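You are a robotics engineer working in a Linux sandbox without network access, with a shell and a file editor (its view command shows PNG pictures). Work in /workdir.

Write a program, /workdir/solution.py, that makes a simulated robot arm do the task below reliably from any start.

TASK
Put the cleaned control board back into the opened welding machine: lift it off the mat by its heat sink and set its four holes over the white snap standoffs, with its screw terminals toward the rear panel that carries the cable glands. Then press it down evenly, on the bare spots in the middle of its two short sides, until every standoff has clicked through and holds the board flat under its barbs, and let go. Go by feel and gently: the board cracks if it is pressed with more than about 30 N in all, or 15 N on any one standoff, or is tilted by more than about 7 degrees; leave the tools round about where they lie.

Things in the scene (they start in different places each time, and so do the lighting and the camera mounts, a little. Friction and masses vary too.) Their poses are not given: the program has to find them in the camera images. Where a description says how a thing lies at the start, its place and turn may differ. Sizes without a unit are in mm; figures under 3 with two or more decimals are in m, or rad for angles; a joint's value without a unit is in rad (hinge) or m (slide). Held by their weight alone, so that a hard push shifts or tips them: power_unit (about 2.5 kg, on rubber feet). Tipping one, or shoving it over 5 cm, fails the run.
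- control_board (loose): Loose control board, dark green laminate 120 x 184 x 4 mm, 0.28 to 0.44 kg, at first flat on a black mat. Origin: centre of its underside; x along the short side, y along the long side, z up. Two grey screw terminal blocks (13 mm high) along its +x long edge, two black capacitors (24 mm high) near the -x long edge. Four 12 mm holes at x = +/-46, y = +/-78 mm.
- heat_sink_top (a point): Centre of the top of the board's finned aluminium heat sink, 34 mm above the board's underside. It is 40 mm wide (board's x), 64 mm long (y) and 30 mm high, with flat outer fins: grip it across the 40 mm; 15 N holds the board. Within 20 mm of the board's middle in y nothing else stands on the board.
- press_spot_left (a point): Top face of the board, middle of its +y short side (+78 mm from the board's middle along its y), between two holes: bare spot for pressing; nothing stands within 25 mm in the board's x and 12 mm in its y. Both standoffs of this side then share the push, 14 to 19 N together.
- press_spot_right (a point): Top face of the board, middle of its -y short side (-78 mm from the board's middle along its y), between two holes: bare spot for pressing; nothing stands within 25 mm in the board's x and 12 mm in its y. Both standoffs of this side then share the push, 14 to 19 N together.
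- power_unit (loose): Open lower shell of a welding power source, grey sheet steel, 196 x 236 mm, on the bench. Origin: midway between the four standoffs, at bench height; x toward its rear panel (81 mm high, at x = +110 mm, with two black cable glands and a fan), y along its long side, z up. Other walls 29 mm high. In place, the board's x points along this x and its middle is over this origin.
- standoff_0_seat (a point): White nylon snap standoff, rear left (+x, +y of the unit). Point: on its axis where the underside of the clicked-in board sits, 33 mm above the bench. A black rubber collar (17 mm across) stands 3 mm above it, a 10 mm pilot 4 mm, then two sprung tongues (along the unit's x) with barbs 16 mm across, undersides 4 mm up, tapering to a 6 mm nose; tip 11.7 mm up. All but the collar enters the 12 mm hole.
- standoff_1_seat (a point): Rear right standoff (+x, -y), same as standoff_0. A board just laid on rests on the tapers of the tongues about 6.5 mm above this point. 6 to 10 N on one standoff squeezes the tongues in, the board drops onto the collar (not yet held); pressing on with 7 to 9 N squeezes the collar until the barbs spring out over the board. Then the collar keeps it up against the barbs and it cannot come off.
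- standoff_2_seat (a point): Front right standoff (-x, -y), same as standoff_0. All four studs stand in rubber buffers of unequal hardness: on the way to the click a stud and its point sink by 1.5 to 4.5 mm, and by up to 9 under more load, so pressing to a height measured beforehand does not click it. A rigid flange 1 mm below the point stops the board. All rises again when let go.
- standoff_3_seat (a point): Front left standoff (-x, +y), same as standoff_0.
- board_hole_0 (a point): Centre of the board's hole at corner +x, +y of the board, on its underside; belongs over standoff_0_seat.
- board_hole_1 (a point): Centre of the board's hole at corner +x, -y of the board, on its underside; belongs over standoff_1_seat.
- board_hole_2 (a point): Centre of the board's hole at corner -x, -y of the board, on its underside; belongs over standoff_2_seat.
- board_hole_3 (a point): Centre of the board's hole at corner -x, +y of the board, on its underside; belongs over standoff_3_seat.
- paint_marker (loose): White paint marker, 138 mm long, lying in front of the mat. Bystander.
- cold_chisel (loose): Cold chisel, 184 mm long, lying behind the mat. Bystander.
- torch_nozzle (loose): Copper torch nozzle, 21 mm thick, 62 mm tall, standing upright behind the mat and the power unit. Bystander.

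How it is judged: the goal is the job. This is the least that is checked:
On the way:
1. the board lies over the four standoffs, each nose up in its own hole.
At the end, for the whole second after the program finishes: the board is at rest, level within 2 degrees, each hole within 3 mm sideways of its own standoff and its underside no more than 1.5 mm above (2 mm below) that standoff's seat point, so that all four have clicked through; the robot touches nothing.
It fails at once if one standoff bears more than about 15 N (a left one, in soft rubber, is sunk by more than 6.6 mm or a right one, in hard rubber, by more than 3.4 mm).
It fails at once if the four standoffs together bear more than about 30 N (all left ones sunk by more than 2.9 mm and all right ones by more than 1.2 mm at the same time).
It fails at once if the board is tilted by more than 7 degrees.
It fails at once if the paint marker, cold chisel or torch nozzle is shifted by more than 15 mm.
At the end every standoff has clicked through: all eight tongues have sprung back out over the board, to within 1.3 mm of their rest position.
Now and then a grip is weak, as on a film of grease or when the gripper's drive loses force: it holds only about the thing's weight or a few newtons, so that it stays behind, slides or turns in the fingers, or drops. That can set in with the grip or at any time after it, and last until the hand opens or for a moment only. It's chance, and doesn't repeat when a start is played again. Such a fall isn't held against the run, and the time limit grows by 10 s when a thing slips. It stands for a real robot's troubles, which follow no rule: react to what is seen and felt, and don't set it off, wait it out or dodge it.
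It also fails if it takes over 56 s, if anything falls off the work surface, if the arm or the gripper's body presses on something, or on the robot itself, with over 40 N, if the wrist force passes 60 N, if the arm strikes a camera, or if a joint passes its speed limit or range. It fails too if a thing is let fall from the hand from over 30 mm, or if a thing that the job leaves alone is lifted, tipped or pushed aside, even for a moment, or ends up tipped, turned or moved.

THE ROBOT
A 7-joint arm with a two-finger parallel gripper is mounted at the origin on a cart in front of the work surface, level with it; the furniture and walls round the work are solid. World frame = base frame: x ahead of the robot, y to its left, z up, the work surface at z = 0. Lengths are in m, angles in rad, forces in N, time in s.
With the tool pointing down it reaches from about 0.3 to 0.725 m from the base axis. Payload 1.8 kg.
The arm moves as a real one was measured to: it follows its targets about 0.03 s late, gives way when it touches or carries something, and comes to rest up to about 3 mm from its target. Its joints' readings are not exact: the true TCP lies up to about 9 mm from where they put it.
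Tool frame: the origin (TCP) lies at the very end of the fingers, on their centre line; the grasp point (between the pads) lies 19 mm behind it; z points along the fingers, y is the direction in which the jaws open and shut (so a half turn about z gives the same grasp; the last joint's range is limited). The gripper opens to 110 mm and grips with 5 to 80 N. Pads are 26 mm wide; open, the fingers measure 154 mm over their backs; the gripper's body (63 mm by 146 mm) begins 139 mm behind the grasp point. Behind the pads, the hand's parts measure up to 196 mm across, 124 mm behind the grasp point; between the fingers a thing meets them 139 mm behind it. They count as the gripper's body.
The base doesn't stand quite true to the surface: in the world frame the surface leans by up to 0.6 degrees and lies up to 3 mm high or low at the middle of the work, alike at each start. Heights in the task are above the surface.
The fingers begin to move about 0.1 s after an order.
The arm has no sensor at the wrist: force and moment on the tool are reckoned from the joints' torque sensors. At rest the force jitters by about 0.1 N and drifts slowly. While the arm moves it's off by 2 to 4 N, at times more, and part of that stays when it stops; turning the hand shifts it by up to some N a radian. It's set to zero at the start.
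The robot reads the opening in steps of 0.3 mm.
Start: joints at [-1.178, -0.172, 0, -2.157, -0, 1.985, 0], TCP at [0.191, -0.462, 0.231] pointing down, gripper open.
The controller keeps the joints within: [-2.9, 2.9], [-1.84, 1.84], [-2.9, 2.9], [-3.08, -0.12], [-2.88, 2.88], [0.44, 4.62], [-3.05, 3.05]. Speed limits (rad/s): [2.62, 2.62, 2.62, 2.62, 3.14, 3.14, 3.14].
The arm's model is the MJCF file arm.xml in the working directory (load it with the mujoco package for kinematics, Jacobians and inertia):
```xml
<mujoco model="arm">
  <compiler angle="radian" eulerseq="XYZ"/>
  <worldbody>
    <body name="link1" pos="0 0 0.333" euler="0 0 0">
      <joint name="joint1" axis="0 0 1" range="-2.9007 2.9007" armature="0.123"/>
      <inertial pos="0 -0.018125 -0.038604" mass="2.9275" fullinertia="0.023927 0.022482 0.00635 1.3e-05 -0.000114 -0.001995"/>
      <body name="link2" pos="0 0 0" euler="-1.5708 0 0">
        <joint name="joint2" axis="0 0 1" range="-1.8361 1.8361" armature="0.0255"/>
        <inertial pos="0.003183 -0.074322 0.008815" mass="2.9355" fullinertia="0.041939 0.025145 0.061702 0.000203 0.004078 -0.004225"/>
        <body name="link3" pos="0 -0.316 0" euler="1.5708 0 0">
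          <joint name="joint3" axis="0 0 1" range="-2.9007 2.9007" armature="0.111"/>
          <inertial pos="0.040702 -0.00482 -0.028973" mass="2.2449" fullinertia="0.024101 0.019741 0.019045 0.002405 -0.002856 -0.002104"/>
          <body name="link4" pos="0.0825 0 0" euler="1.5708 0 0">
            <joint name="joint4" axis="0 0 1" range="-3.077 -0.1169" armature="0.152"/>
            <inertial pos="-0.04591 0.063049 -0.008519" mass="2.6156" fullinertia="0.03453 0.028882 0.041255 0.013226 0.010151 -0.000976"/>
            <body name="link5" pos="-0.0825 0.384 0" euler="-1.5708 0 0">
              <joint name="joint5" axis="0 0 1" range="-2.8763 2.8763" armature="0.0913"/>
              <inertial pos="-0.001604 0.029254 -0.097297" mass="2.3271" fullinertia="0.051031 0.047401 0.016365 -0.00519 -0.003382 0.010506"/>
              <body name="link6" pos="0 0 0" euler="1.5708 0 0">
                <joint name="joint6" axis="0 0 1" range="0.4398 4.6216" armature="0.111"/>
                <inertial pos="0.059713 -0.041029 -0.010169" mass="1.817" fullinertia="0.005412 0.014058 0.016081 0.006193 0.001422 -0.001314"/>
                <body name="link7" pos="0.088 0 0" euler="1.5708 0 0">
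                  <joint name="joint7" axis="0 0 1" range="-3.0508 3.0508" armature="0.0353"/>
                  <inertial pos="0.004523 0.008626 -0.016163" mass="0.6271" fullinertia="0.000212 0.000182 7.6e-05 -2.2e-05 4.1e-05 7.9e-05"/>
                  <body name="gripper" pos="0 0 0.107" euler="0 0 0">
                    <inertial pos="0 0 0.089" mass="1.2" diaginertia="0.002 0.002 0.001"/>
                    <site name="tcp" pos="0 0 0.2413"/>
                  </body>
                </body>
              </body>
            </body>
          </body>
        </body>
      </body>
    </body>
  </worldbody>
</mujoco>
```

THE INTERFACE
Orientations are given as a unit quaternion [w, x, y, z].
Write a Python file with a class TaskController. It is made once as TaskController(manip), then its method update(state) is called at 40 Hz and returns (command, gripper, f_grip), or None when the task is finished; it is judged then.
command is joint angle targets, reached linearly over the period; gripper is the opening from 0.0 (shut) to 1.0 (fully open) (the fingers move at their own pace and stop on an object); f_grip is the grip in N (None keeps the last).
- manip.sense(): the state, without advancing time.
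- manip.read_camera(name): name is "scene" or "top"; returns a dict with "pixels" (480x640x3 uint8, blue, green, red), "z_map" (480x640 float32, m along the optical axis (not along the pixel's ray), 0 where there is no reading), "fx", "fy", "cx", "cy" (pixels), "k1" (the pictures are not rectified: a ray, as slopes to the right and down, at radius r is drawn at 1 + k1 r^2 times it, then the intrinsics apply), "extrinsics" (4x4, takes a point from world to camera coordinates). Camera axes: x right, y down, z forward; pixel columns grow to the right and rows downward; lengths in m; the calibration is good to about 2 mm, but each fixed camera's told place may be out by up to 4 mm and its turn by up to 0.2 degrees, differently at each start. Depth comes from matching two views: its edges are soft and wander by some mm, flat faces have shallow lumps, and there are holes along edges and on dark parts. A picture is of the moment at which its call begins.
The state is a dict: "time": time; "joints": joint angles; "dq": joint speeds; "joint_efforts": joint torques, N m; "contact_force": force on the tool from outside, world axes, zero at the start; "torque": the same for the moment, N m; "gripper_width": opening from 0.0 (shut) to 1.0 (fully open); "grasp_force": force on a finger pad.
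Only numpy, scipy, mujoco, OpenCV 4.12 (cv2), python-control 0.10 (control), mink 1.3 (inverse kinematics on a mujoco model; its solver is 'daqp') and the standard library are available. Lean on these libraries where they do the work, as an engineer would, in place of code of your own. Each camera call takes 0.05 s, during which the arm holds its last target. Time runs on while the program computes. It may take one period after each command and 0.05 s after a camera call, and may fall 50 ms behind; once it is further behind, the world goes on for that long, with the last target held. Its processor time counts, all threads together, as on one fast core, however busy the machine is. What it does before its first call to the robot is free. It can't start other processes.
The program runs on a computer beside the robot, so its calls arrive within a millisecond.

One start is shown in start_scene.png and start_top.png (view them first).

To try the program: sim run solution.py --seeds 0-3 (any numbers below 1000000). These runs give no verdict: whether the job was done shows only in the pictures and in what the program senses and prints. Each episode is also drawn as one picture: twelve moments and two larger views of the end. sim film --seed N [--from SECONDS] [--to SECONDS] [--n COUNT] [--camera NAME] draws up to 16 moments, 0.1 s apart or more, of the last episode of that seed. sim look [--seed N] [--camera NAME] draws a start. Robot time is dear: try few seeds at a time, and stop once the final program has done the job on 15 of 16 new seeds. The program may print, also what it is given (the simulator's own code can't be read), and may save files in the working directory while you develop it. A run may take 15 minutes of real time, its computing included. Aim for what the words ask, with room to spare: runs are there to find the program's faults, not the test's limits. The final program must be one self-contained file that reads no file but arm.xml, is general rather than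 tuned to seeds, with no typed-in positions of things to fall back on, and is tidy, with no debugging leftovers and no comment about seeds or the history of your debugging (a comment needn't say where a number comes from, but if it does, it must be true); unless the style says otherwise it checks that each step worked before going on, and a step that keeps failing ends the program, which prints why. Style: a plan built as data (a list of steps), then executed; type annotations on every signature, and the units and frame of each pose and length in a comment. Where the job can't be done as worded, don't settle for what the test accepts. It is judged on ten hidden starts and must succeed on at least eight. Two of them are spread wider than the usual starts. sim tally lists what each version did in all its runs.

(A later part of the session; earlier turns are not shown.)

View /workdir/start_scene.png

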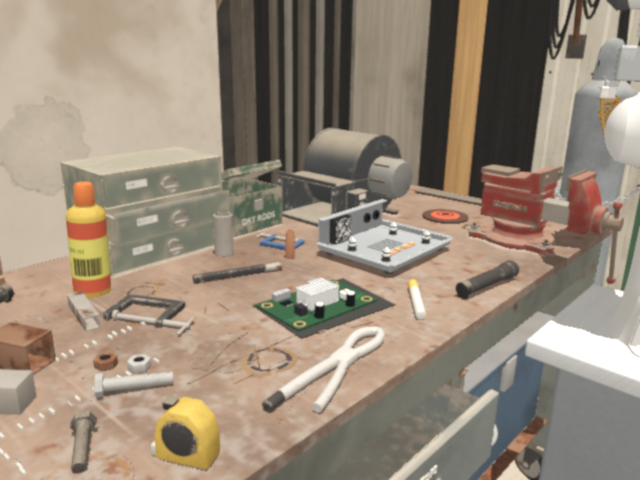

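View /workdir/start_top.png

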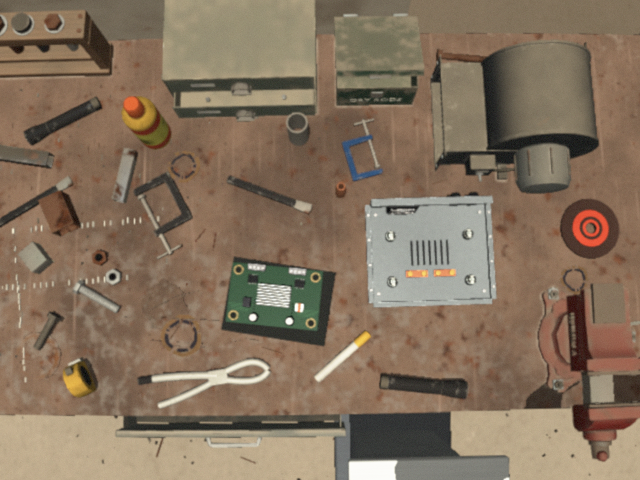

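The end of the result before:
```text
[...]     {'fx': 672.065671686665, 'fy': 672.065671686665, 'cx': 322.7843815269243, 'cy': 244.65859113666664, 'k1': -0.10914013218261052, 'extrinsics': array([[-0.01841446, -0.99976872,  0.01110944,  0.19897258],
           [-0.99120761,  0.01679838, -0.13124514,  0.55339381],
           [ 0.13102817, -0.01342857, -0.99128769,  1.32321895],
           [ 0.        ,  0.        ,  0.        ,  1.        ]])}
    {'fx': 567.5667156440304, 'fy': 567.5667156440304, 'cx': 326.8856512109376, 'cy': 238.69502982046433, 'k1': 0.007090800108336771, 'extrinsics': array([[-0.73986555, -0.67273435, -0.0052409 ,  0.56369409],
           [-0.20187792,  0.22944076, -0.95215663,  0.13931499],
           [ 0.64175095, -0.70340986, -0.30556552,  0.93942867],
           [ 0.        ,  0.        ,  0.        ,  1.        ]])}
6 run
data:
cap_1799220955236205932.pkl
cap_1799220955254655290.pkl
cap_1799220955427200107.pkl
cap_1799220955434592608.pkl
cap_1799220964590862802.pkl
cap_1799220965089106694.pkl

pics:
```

```bash
cd /workdir; cat > dev/v.py <<'E'
import pickle,glob,numpy as np,cv2
def ortho(c,x0,x1,y0,y1,z,res=0.0005,src='pixels'):
    X,Y=np.meshgrid(np.arange(x1,x0,-res),np.arange(y1,y0,-res),indexing='ij')
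    P=np.stack([X,Y,np.full_like(X,z),np.ones_like(X)],-1)@c['extrinsics'].T
    u=P[...,0]/P[...,2];v=P[...,1]/P[...,2];k=1+c['k1']*(u*u+v*v)
    return cv2.remap(c[src],(u*k*c['fx']+c['cx']).astype('f4'),(v*k*c['fy']+c['cy']).astype('f4'),cv2.INTER_CUBIC if src=='pixels' else cv2.INTER_NEAREST)
def cloud(c):
    v,u=np.mgrid[:480,:640];a=(u-c['cx'])/c['fx'];b=(v-c['cy'])/c['fy'];x,y=a,b
    for _ in range(6):
        k=1+c['k1']*(x*x+y*y);x,y=a/k,b/k
    z=c['z_map'];P=np.stack([x*z,y*z,z],-1);T=np.linalg.inv(c['extrinsics'])
    W=P@T[:3,:3].T+T[:3,3];W[z==0]=np.nan;return W
if __name__=='__main__':
  fs=sorted(glob.glob('data/cap*'));ims=[]
  for f in fs:
    d=pickle.load(open(f,'rb'));c=d['top'][0]
    ims.append(ortho(c,.3,.75,-.25,.5,0.02,0.001))
    print(np.linalg.inv(c['extrinsics'])[:3,3],np.linalg.inv(d['scene'][0]['extrinsics'])[:3,3])
  cv2.imwrite('pics/a.png',np.vstack([np.hstack(ims[i:i+2]) for i in (0,2,4)]))
  c['h']=np.nan_to_num(cloud(c)[...,2],nan=-1).astype('f4')
  a=ortho(c,.35,.7,-.25,.45,0.02);h=ortho(c,.35,.7,-.25,.45,0.02,src='h')
  cv2.imwrite('pics/b.png',np.vstack([a,cv2.applyColorMap(np.clip((h+.01)/.07*255,0,255).astype('u1'),cv2.COLORMAP_TURBO)]))
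  s=d['scene'][0]['pixels'];cv2.imwrite('pics/c.png',cv2.resize(s[170:370,220:480],None,fx=5,fy=5,interpolation=cv2.INTER_CUBIC))
E
python dev/v.py
```

View /workdir/pics/a.png

View /workdir/pics/b.png

View /workdir/pics/c.png

```text
[0.40323816 0.20118946 1.37722114] [-0.15875159  0.9910947   0.43542129]
[0.40096342 0.21956938 1.35796864] [-0.16364754  0.98164078  0.42082318]
[0.40320975 0.20809648 1.35518039] [-0.14833621  0.99948461  0.42521769]
[0.3877608  0.201785   1.38189561] [-0.16765874  0.9798312   0.43142106]
[0.37881317 0.20739938 1.38211044] [-0.15769679  1.00805523  0.42266097]
[0.40498662 0.20656931 1.35266468] [-0.15203795  1.00260384  0.44505857]
```

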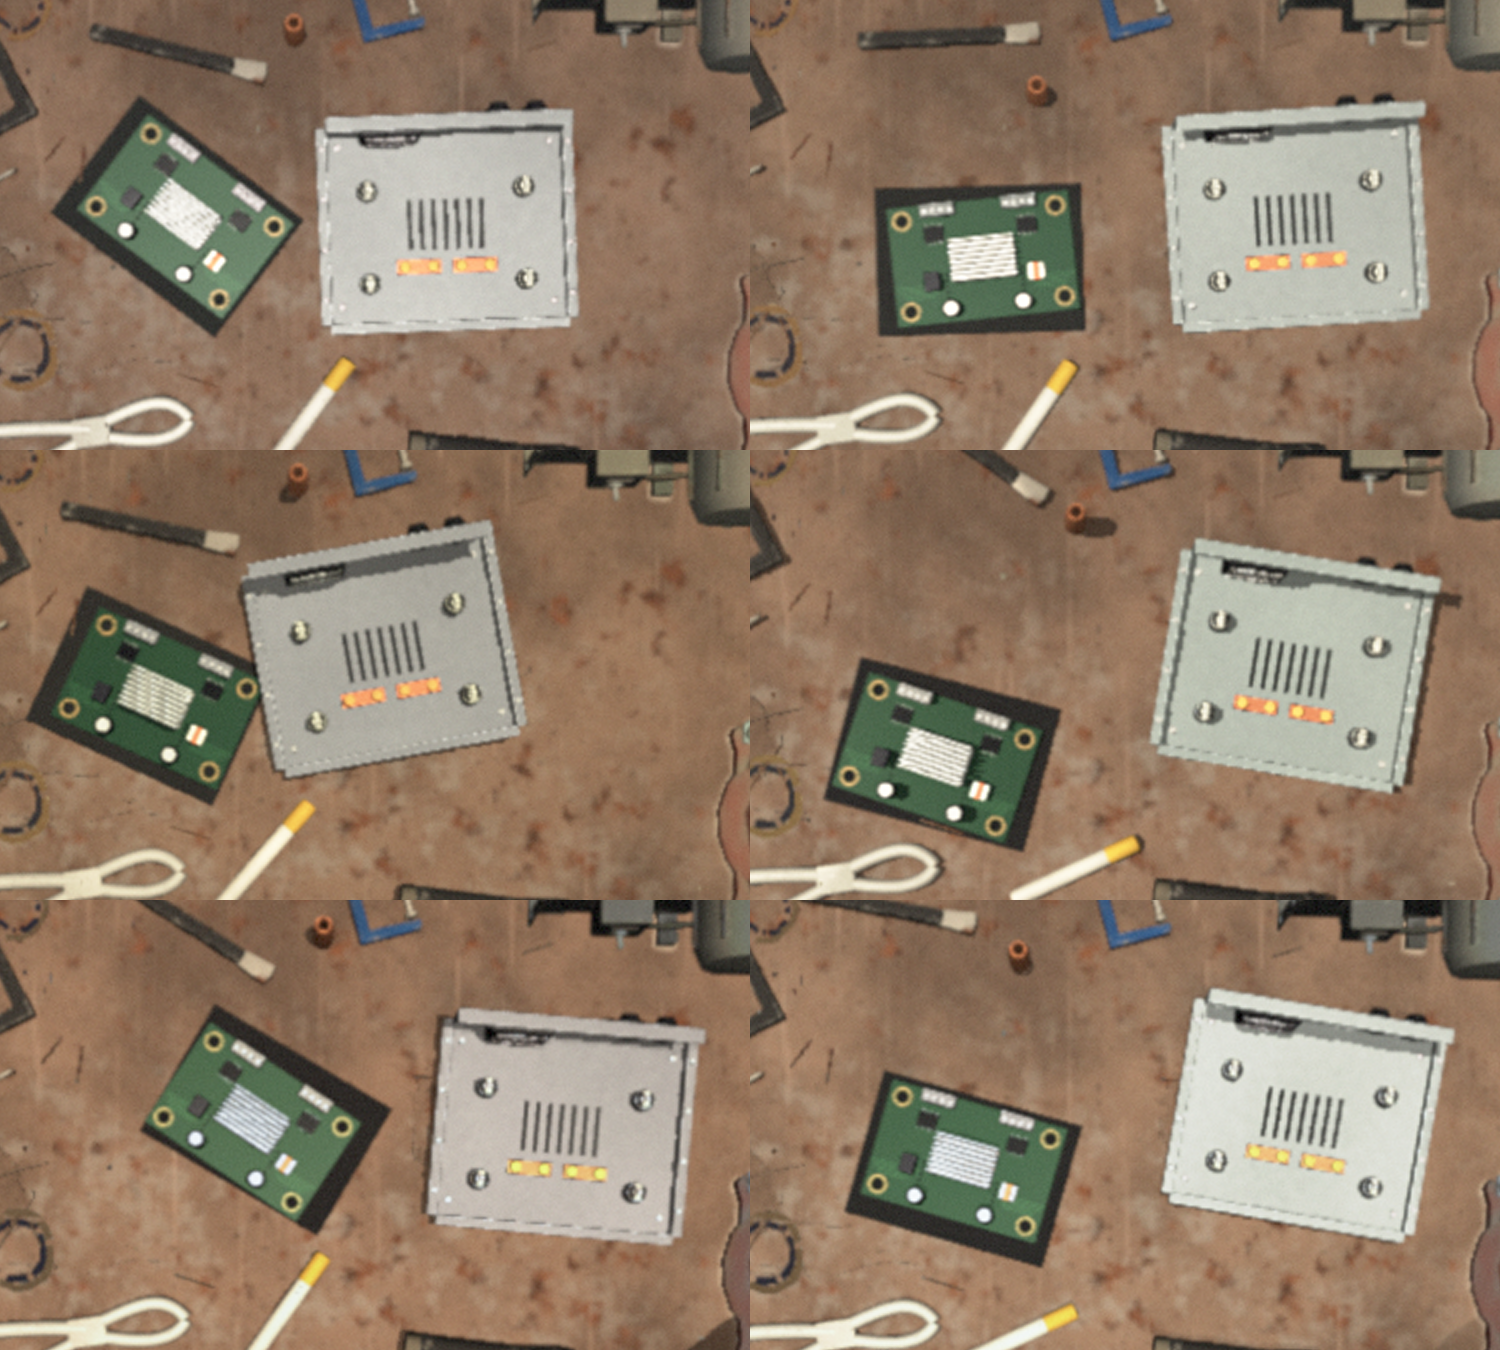

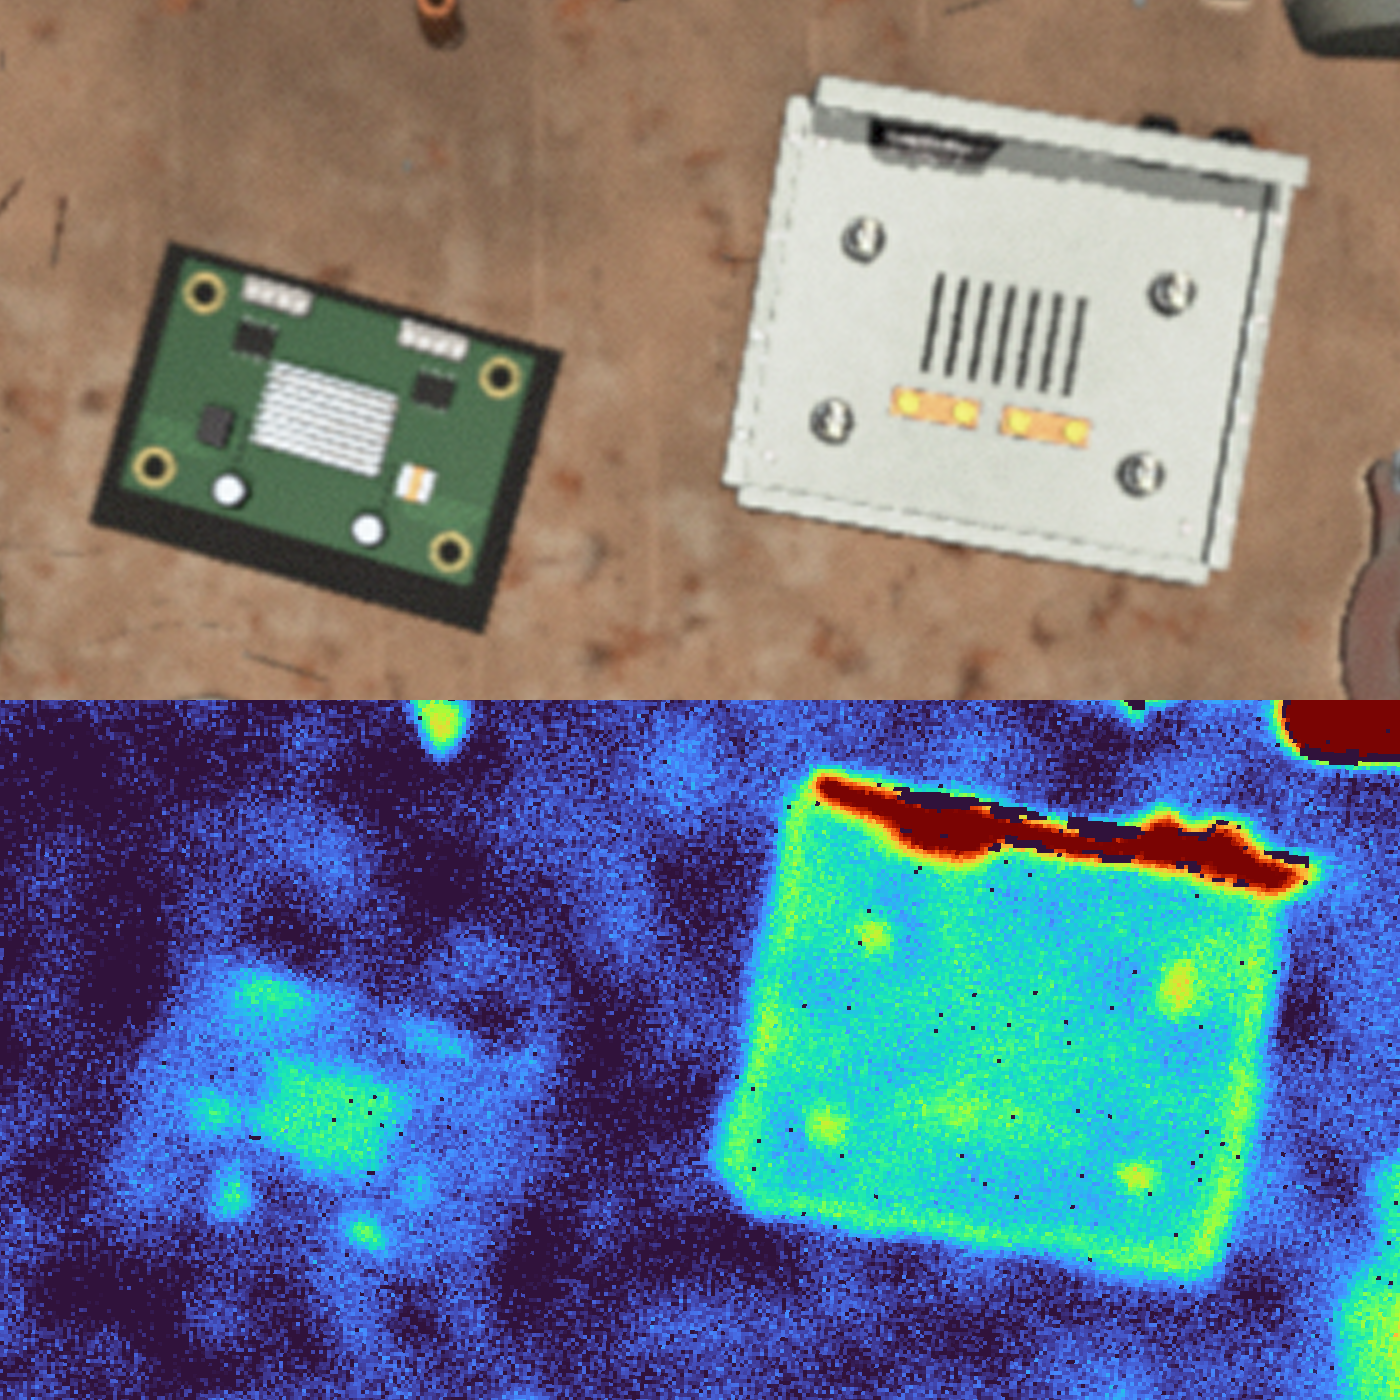

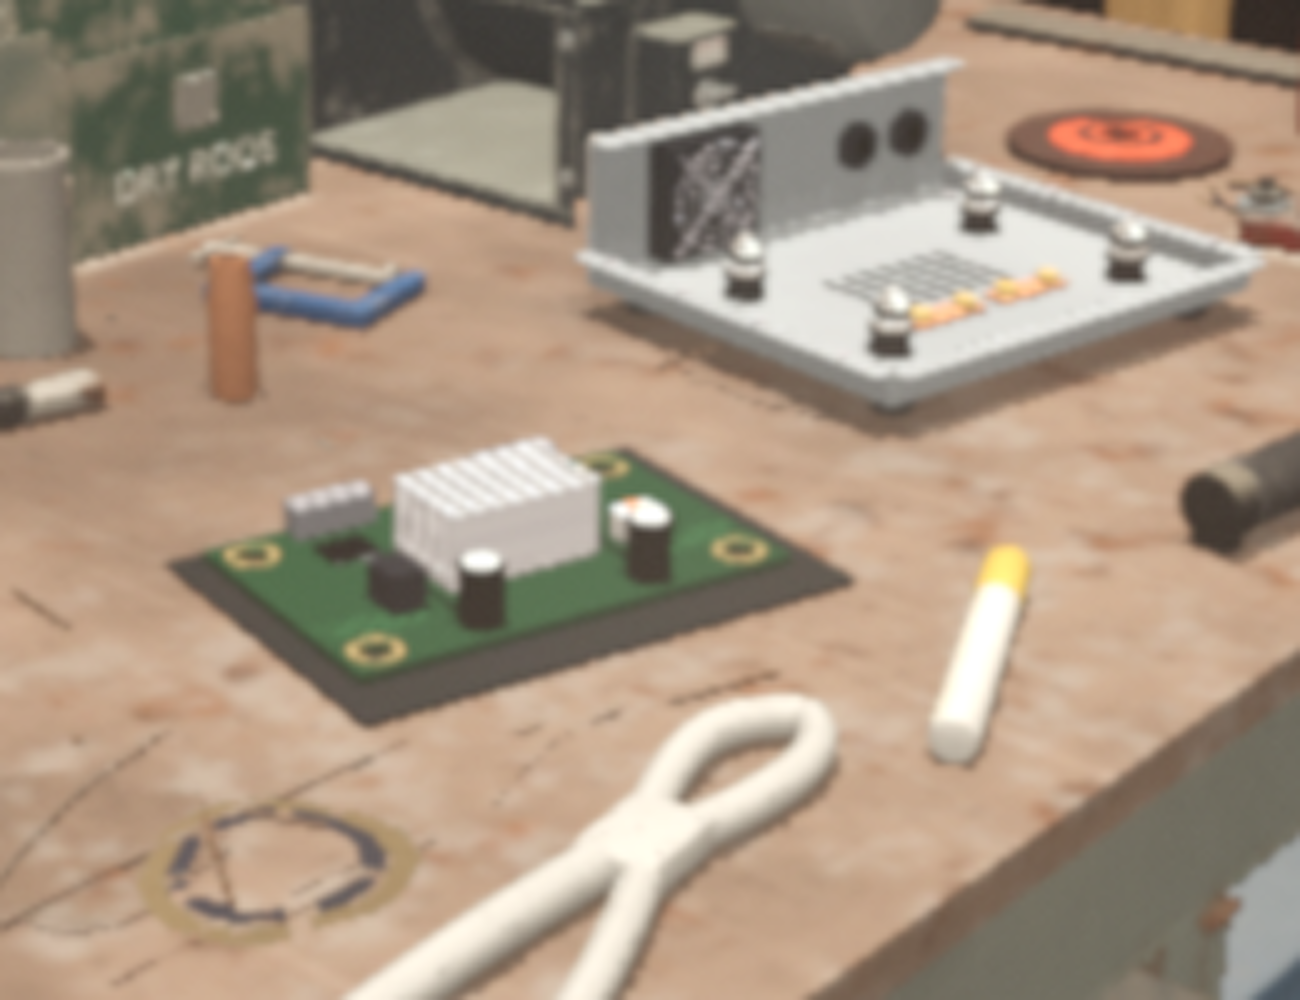

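```bash
cd /workdir; cat > dev/free.py <<'E'
import numpy as np, pickle, time, mujoco
from scipy.spatial.transform import Rotation as Rot
class TaskController:
    def __init__(s, m):
        s.m=m; s.M=mujoco.MjModel.from_xml_path('arm.xml'); s.D=mujoco.MjData(s.M)
        s.st=m.sense(); s.q=s.st['joints'].copy(); s.g=1.; s.log=[]; s.im=[]; s.gen=s.run(); s.q0=s.q.copy()
    def fk(s,q):
        s.D.qpos[:]=q; mujoco.mj_kinematics(s.M,s.D); mujoco.mj_comPos(s.M,s.D)
        return s.D.site_xpos[0].copy(), s.D.site_xmat[0].reshape(3,3).copy()
    def ik(s,p,R):
        q=s.q.copy()
        for _ in range(4):
            a,A=s.fk(q); J=np.zeros((6,7)); mujoco.mj_jacSite(s.M,s.D,J[:3],J[3:],0)
            J[:,2]=0
            q+=np.linalg.pinv(J)@np.r_[p-a,Rot.from_matrix(R@A.T).as_rotvec()]
        return q
    def mv(s,p,yaw,T,lin=False):
        R=Rot.from_euler('z',yaw).as_matrix()@np.diag([1,-1,-1.]); a,A=s.fk(s.q); w=Rot.from_matrix(R@A.T).as_rotvec(); n=int(T*40)
        for i in range(1,n+1):
            u=i/n; u=u if lin else u**3*(10-15*u+6*u*u)
            s.q=s.ik(a+u*(np.array(p)-a),Rot.from_rotvec(w*u).as_matrix()@A); yield
    def wait(s,T):
        for _ in range(int(T*40)): yield
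    def snap(s):
        s.im.append({'top':s.m.read_camera('top'),'scene':s.m.read_camera('scene'),'state':s.st,'fk':s.fk(s.st['joints'])})
    def run(s):
        print(s.fk(s.q)); s.snap(); s.g=.6
        yield from s.mv([.5,.28,.12],-np.pi/2,2.5); yield from s.wait(.6); s.snap()
        s.g=0
        yield from s.mv([.5,.28,.07],-np.pi/2,1); yield from s.wait(.6); s.snap()
        yield from s.mv([.52,0,.1],-np.pi/2,1.5); yield from s.wait(.6); s.snap()
        yield from s.mv([.52,0,.08],-np.pi/2,2,True); yield from s.wait(.6)
        yield from s.mv([.52,0,.07],-np.pi/2,2,True); yield from s.wait(.6)
        yield from s.mv([.52,0,.09],-np.pi/2,2,True); yield from s.wait(.6)
        yield from s.mv([.52,0,.09],0,1.5); yield from s.wait(.6); s.snap()
        pickle.dump((s.log,s.im),open('data/free.pkl','wb'))
    def update(s, st):
        s.st=st
        try: next(s.gen)
        except StopIteration: return None
        s.log.append(np.r_[st['time'],s.fk(s.q)[0],s.fk(st['joints'])[0],st['contact_force'],st['torque'],st['gripper_width'],s.q-st['joints']])
        return s.q,s.g,20
E
sim run dev/free.py --seeds 0; ls pics; python -c "import matplotlib; print(matplotlib.__version__)"
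```

```text
seed 0: ran (18.5 s)
  peaks (forces smoothed over 0.04 s; joint_speed as a share of its limit): {'wrist_N': 1.89, 'joint_speed': 0.66}
  printed:
    (array([ 0.19100252, -0.46096249,  0.23038203]), array([[ 3.82795241e-01, -9.23832876e-01, -7.88362928e-04],
           [-9.23830951e-01, -3.82796053e-01,  1.88583731e-03],
           [-2.04398072e-03,  6.42452610e-06, -9.99997911e-01]]))
seed 0 drawn, picture: /workdir/pics/film_7_0.png
1 run
a.png
b.png
c.png
film_7_0.png
3.11.2
```

```bash
cd /workdir; cat > dev/v2.py <<'E'
import pickle,numpy as np,cv2,matplotlib.pyplot as plt
log,im=pickle.load(open('data/free.pkl','rb'));L=np.array(log)
def proj(c,P):
    P=c['extrinsics']@np.r_[P,1];u=P[:2]/P[2];u*=1+c['k1']*u@u;return u*[c['fx'],c['fy']]+[c['cx'],c['cy']]
rows=[]
for cam in('scene','top'):
  r=[]
  for d in im[1:]:
    c=d[cam];u=proj(c,d['fk'][0]);o=u.astype(int)-[60,100 if cam=='scene' else 70]
    a=cv2.resize(c['pixels'][o[1]:o[1]+140,o[0]:o[0]+120],None,fx=4,fy=4,interpolation=cv2.INTER_CUBIC)
    cv2.circle(a,tuple(((u-o+.5)*4).astype(int)),3,(0,0,255),-1);r.append(a)
  rows.append(np.hstack(r))
cv2.imwrite('pics/a.png',np.vstack(rows))
f,a=plt.subplots(4,figsize=(14,11));a[0].plot(L[:,0],(L[:,4:7]-L[:,1:4])*1e3);a[0].set_ylim(-5,5);a[1].plot(L[:,0],L[:,7:10]);a[2].plot(L[:,0],L[:,10:13]);a[3].plot(L[:,0],L[:,[3,13]])
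for x in a:x.grid()
plt.tight_layout();plt.savefig('pics/b.png')
E
python dev/v2.py
```

View /workdir/pics/a.png

View /workdir/pics/b.png

View /workdir/pics/film_7_0.png

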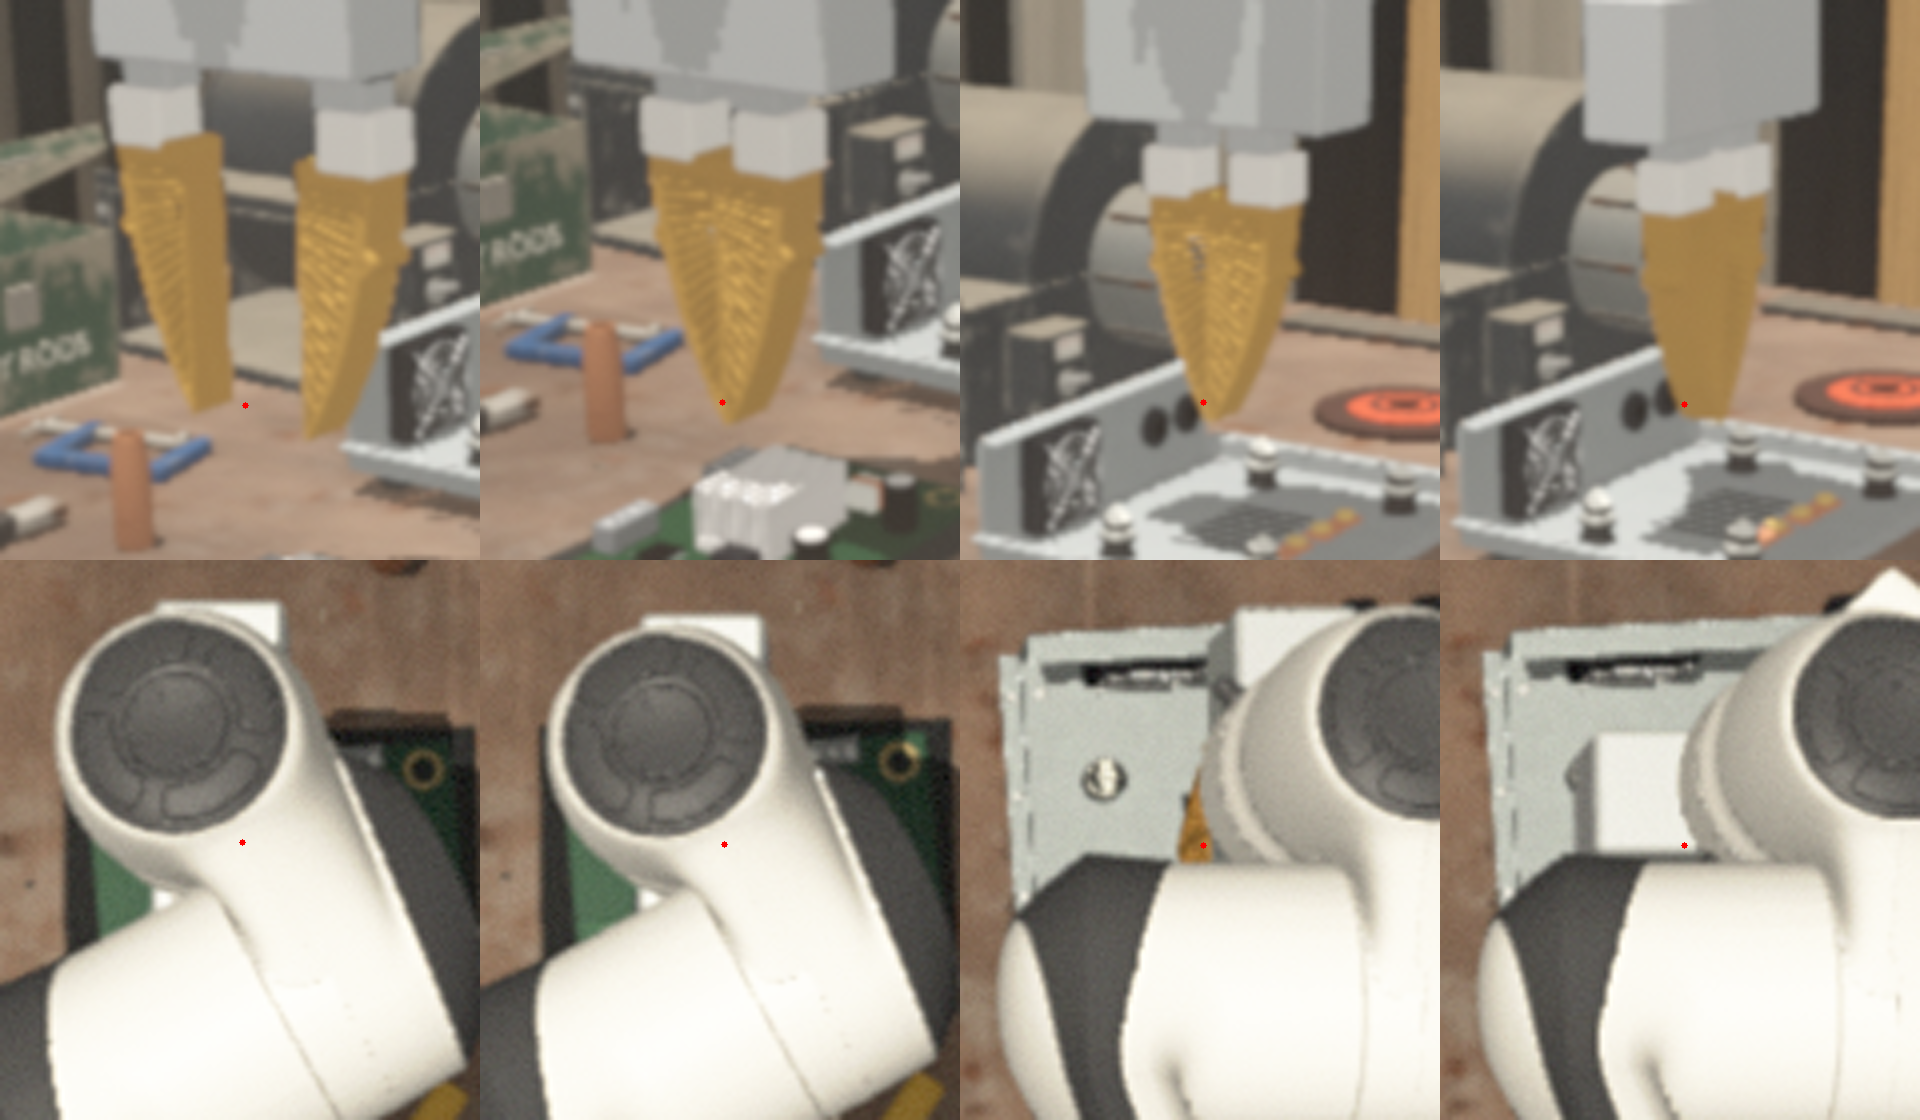

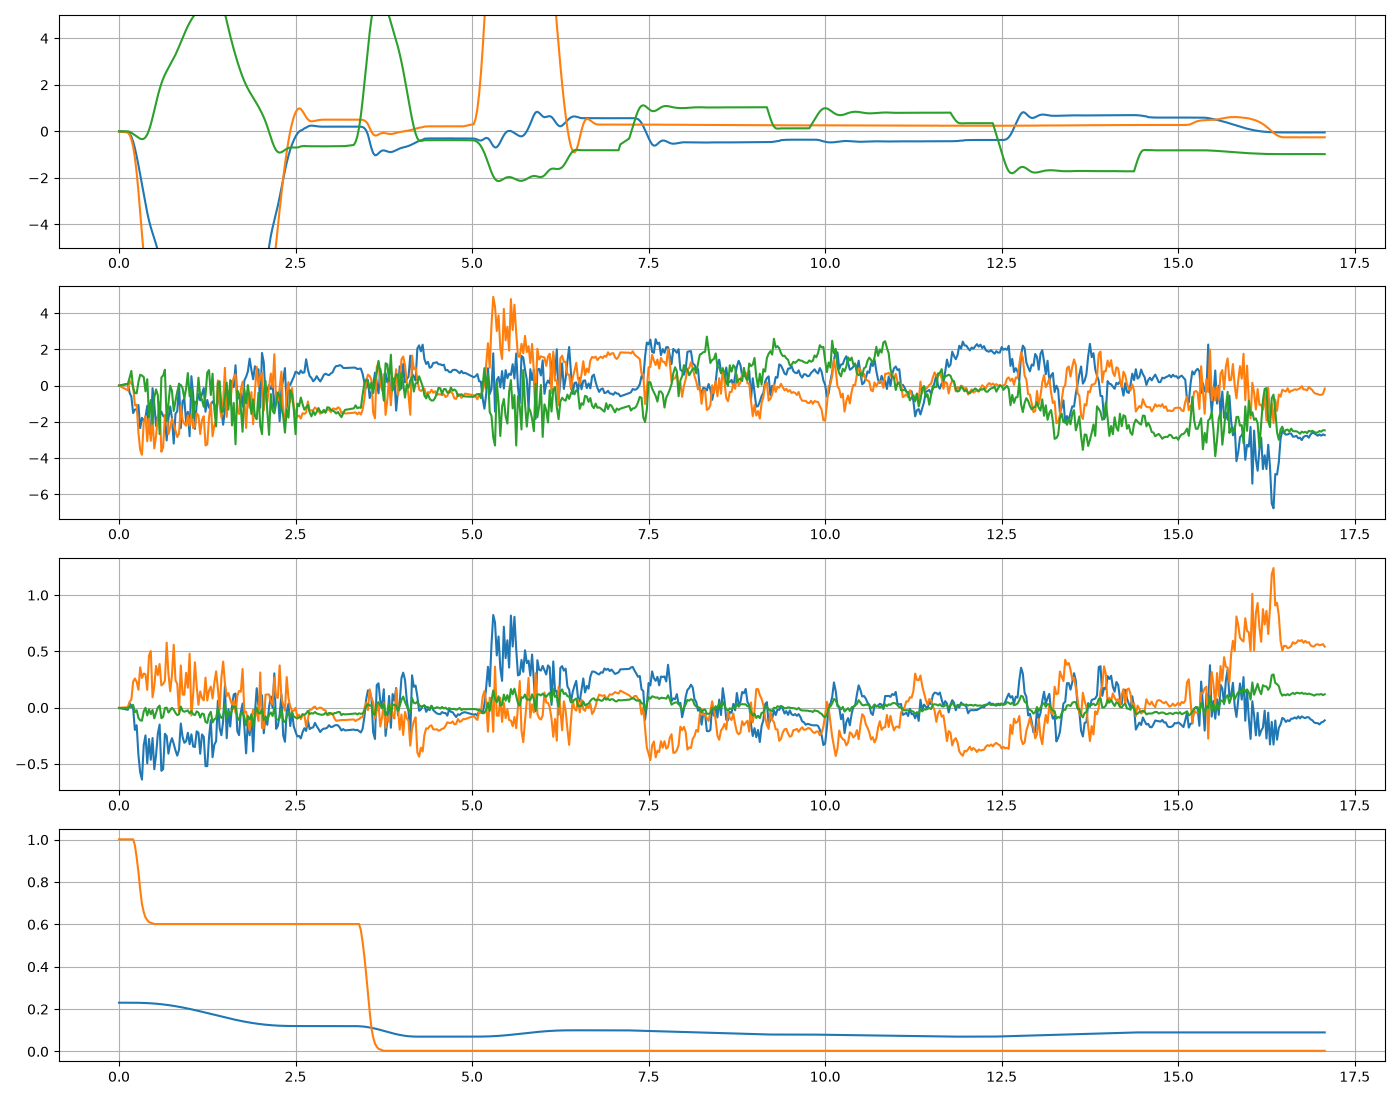

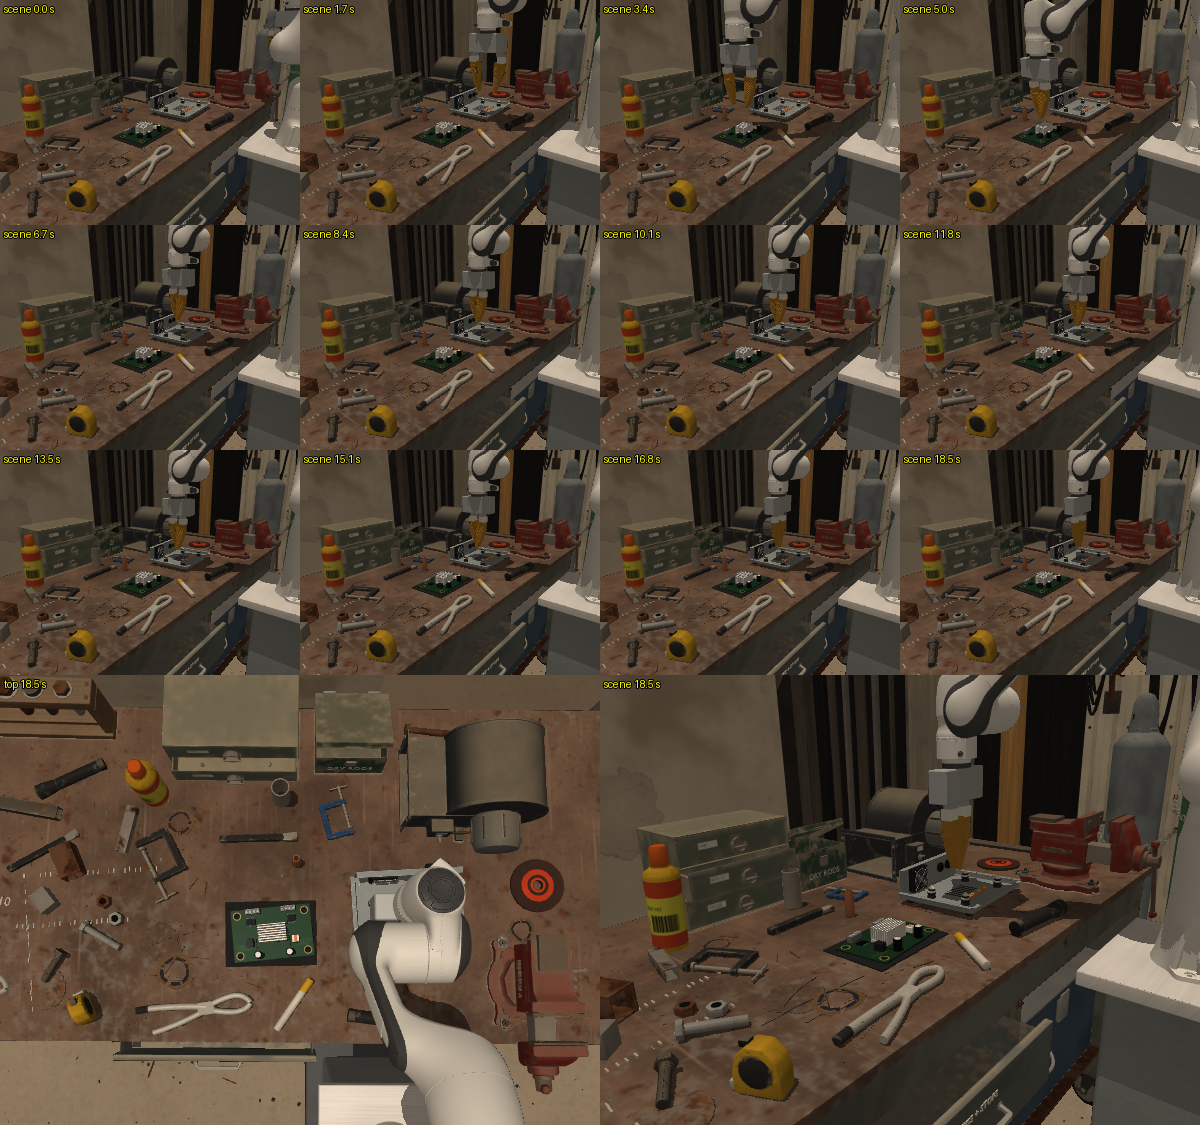

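```bash
cd /workdir; cat > dev/v3.py <<'E'
import pickle,glob,numpy as np,cv2,sys
sys.path.insert(0,'dev');from v import *
def proj(c,P):
    P=c['extrinsics']@np.r_[P,1];u=P[:2]/P[2];u*=1+c['k1']*u@u;return u*[c['fx'],c['fy']]+[c['cx'],c['cy']]
S=[[(367,190),(523,186),(370,284),(527,278)],[(464,188),(621,179),(469,281),(626,271)],[(300,181),(454,153),(316,271),(470,243)],[(470,170),(627,196),(455,261),(611,287)],[(486,186),(641,199),(478,278),(634,292)],[(481,169),(636,196),(466,261),(621,287)]]
rows=[]
for f,s in zip(sorted(glob.glob('data/cap*')),S):
    d=pickle.load(open(f,'rb'));r=[]
    for cam in('top','scene'):
      c=d[cam][0];im=np.mean([k['pixels'] for k in d[cam]],0).astype('u1')
      for u,v in s:
        p=np.array([.75-v*.001,.5-u*.001,.02]);C=np.linalg.inv(d['top'][0]['extrinsics'])[:3,3];p+=(C-p)*.013/1.35
        o=proj(c,p).round().astype(int)-12
        r.append(cv2.resize(im[o[1]:o[1]+24,o[0]:o[0]+24],None,fx=9,fy=9,interpolation=cv2.INTER_CUBIC))
    rows.append(np.hstack(r))
    a,b=d['top'][0]['z_map'],d['top'][1]['z_map'];m=(a>0)&(b>0);print(np.std(cv2.blur(np.where(m,a-b,0),(9,9))[150:400,100:500]), np.std(d['top'][0]['pixels'].astype(float)-d['top'][1]['pixels']))
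cv2.imwrite('pics/a.png',np.vstack(rows))
log,im=pickle.load(open('data/free.pkl','rb'));r=[]
for d in im[1:]:
    c=d['scene'];o=proj(c,d['fk'][0]).astype(int)-[40,80];a=c['pixels'][o[1]:o[1]+110,o[0]:o[0]+90].astype(float);B,G,R=np.moveaxis(a,-1,0)
    y=(G-B)/(R+G+B+30)
    r.append(cv2.resize(np.clip(y*900,0,255).astype('u1'),None,fx=5,fy=5,interpolation=cv2.INTER_CUBIC))
a=im[2]['scene']['pixels'][230:350,240:420].astype(float);B,G,R=np.moveaxis(a,-1,0)
r2=[cv2.resize(np.clip(y,0,255).astype('u1'),None,fx=5,fy=5,interpolation=cv2.INTER_CUBIC) for y in ((R-B)/(R+G+B+30)*900,R*1.5)]
cv2.imwrite('pics/b.png',np.vstack([np.hstack(r),np.hstack(r2)]))
E
python dev/v3.py
```

View /workdir/pics/a.png

View /workdir/pics/b.png

```text
0.0023292615 2.9856780857770717
0.0022813817 2.92578869448905
0.0024172077 2.9742741572211937
0.002295711 2.9580989398708852
0.0022871322 3.089264364543188
0.0023492808 2.9944004204981205
```

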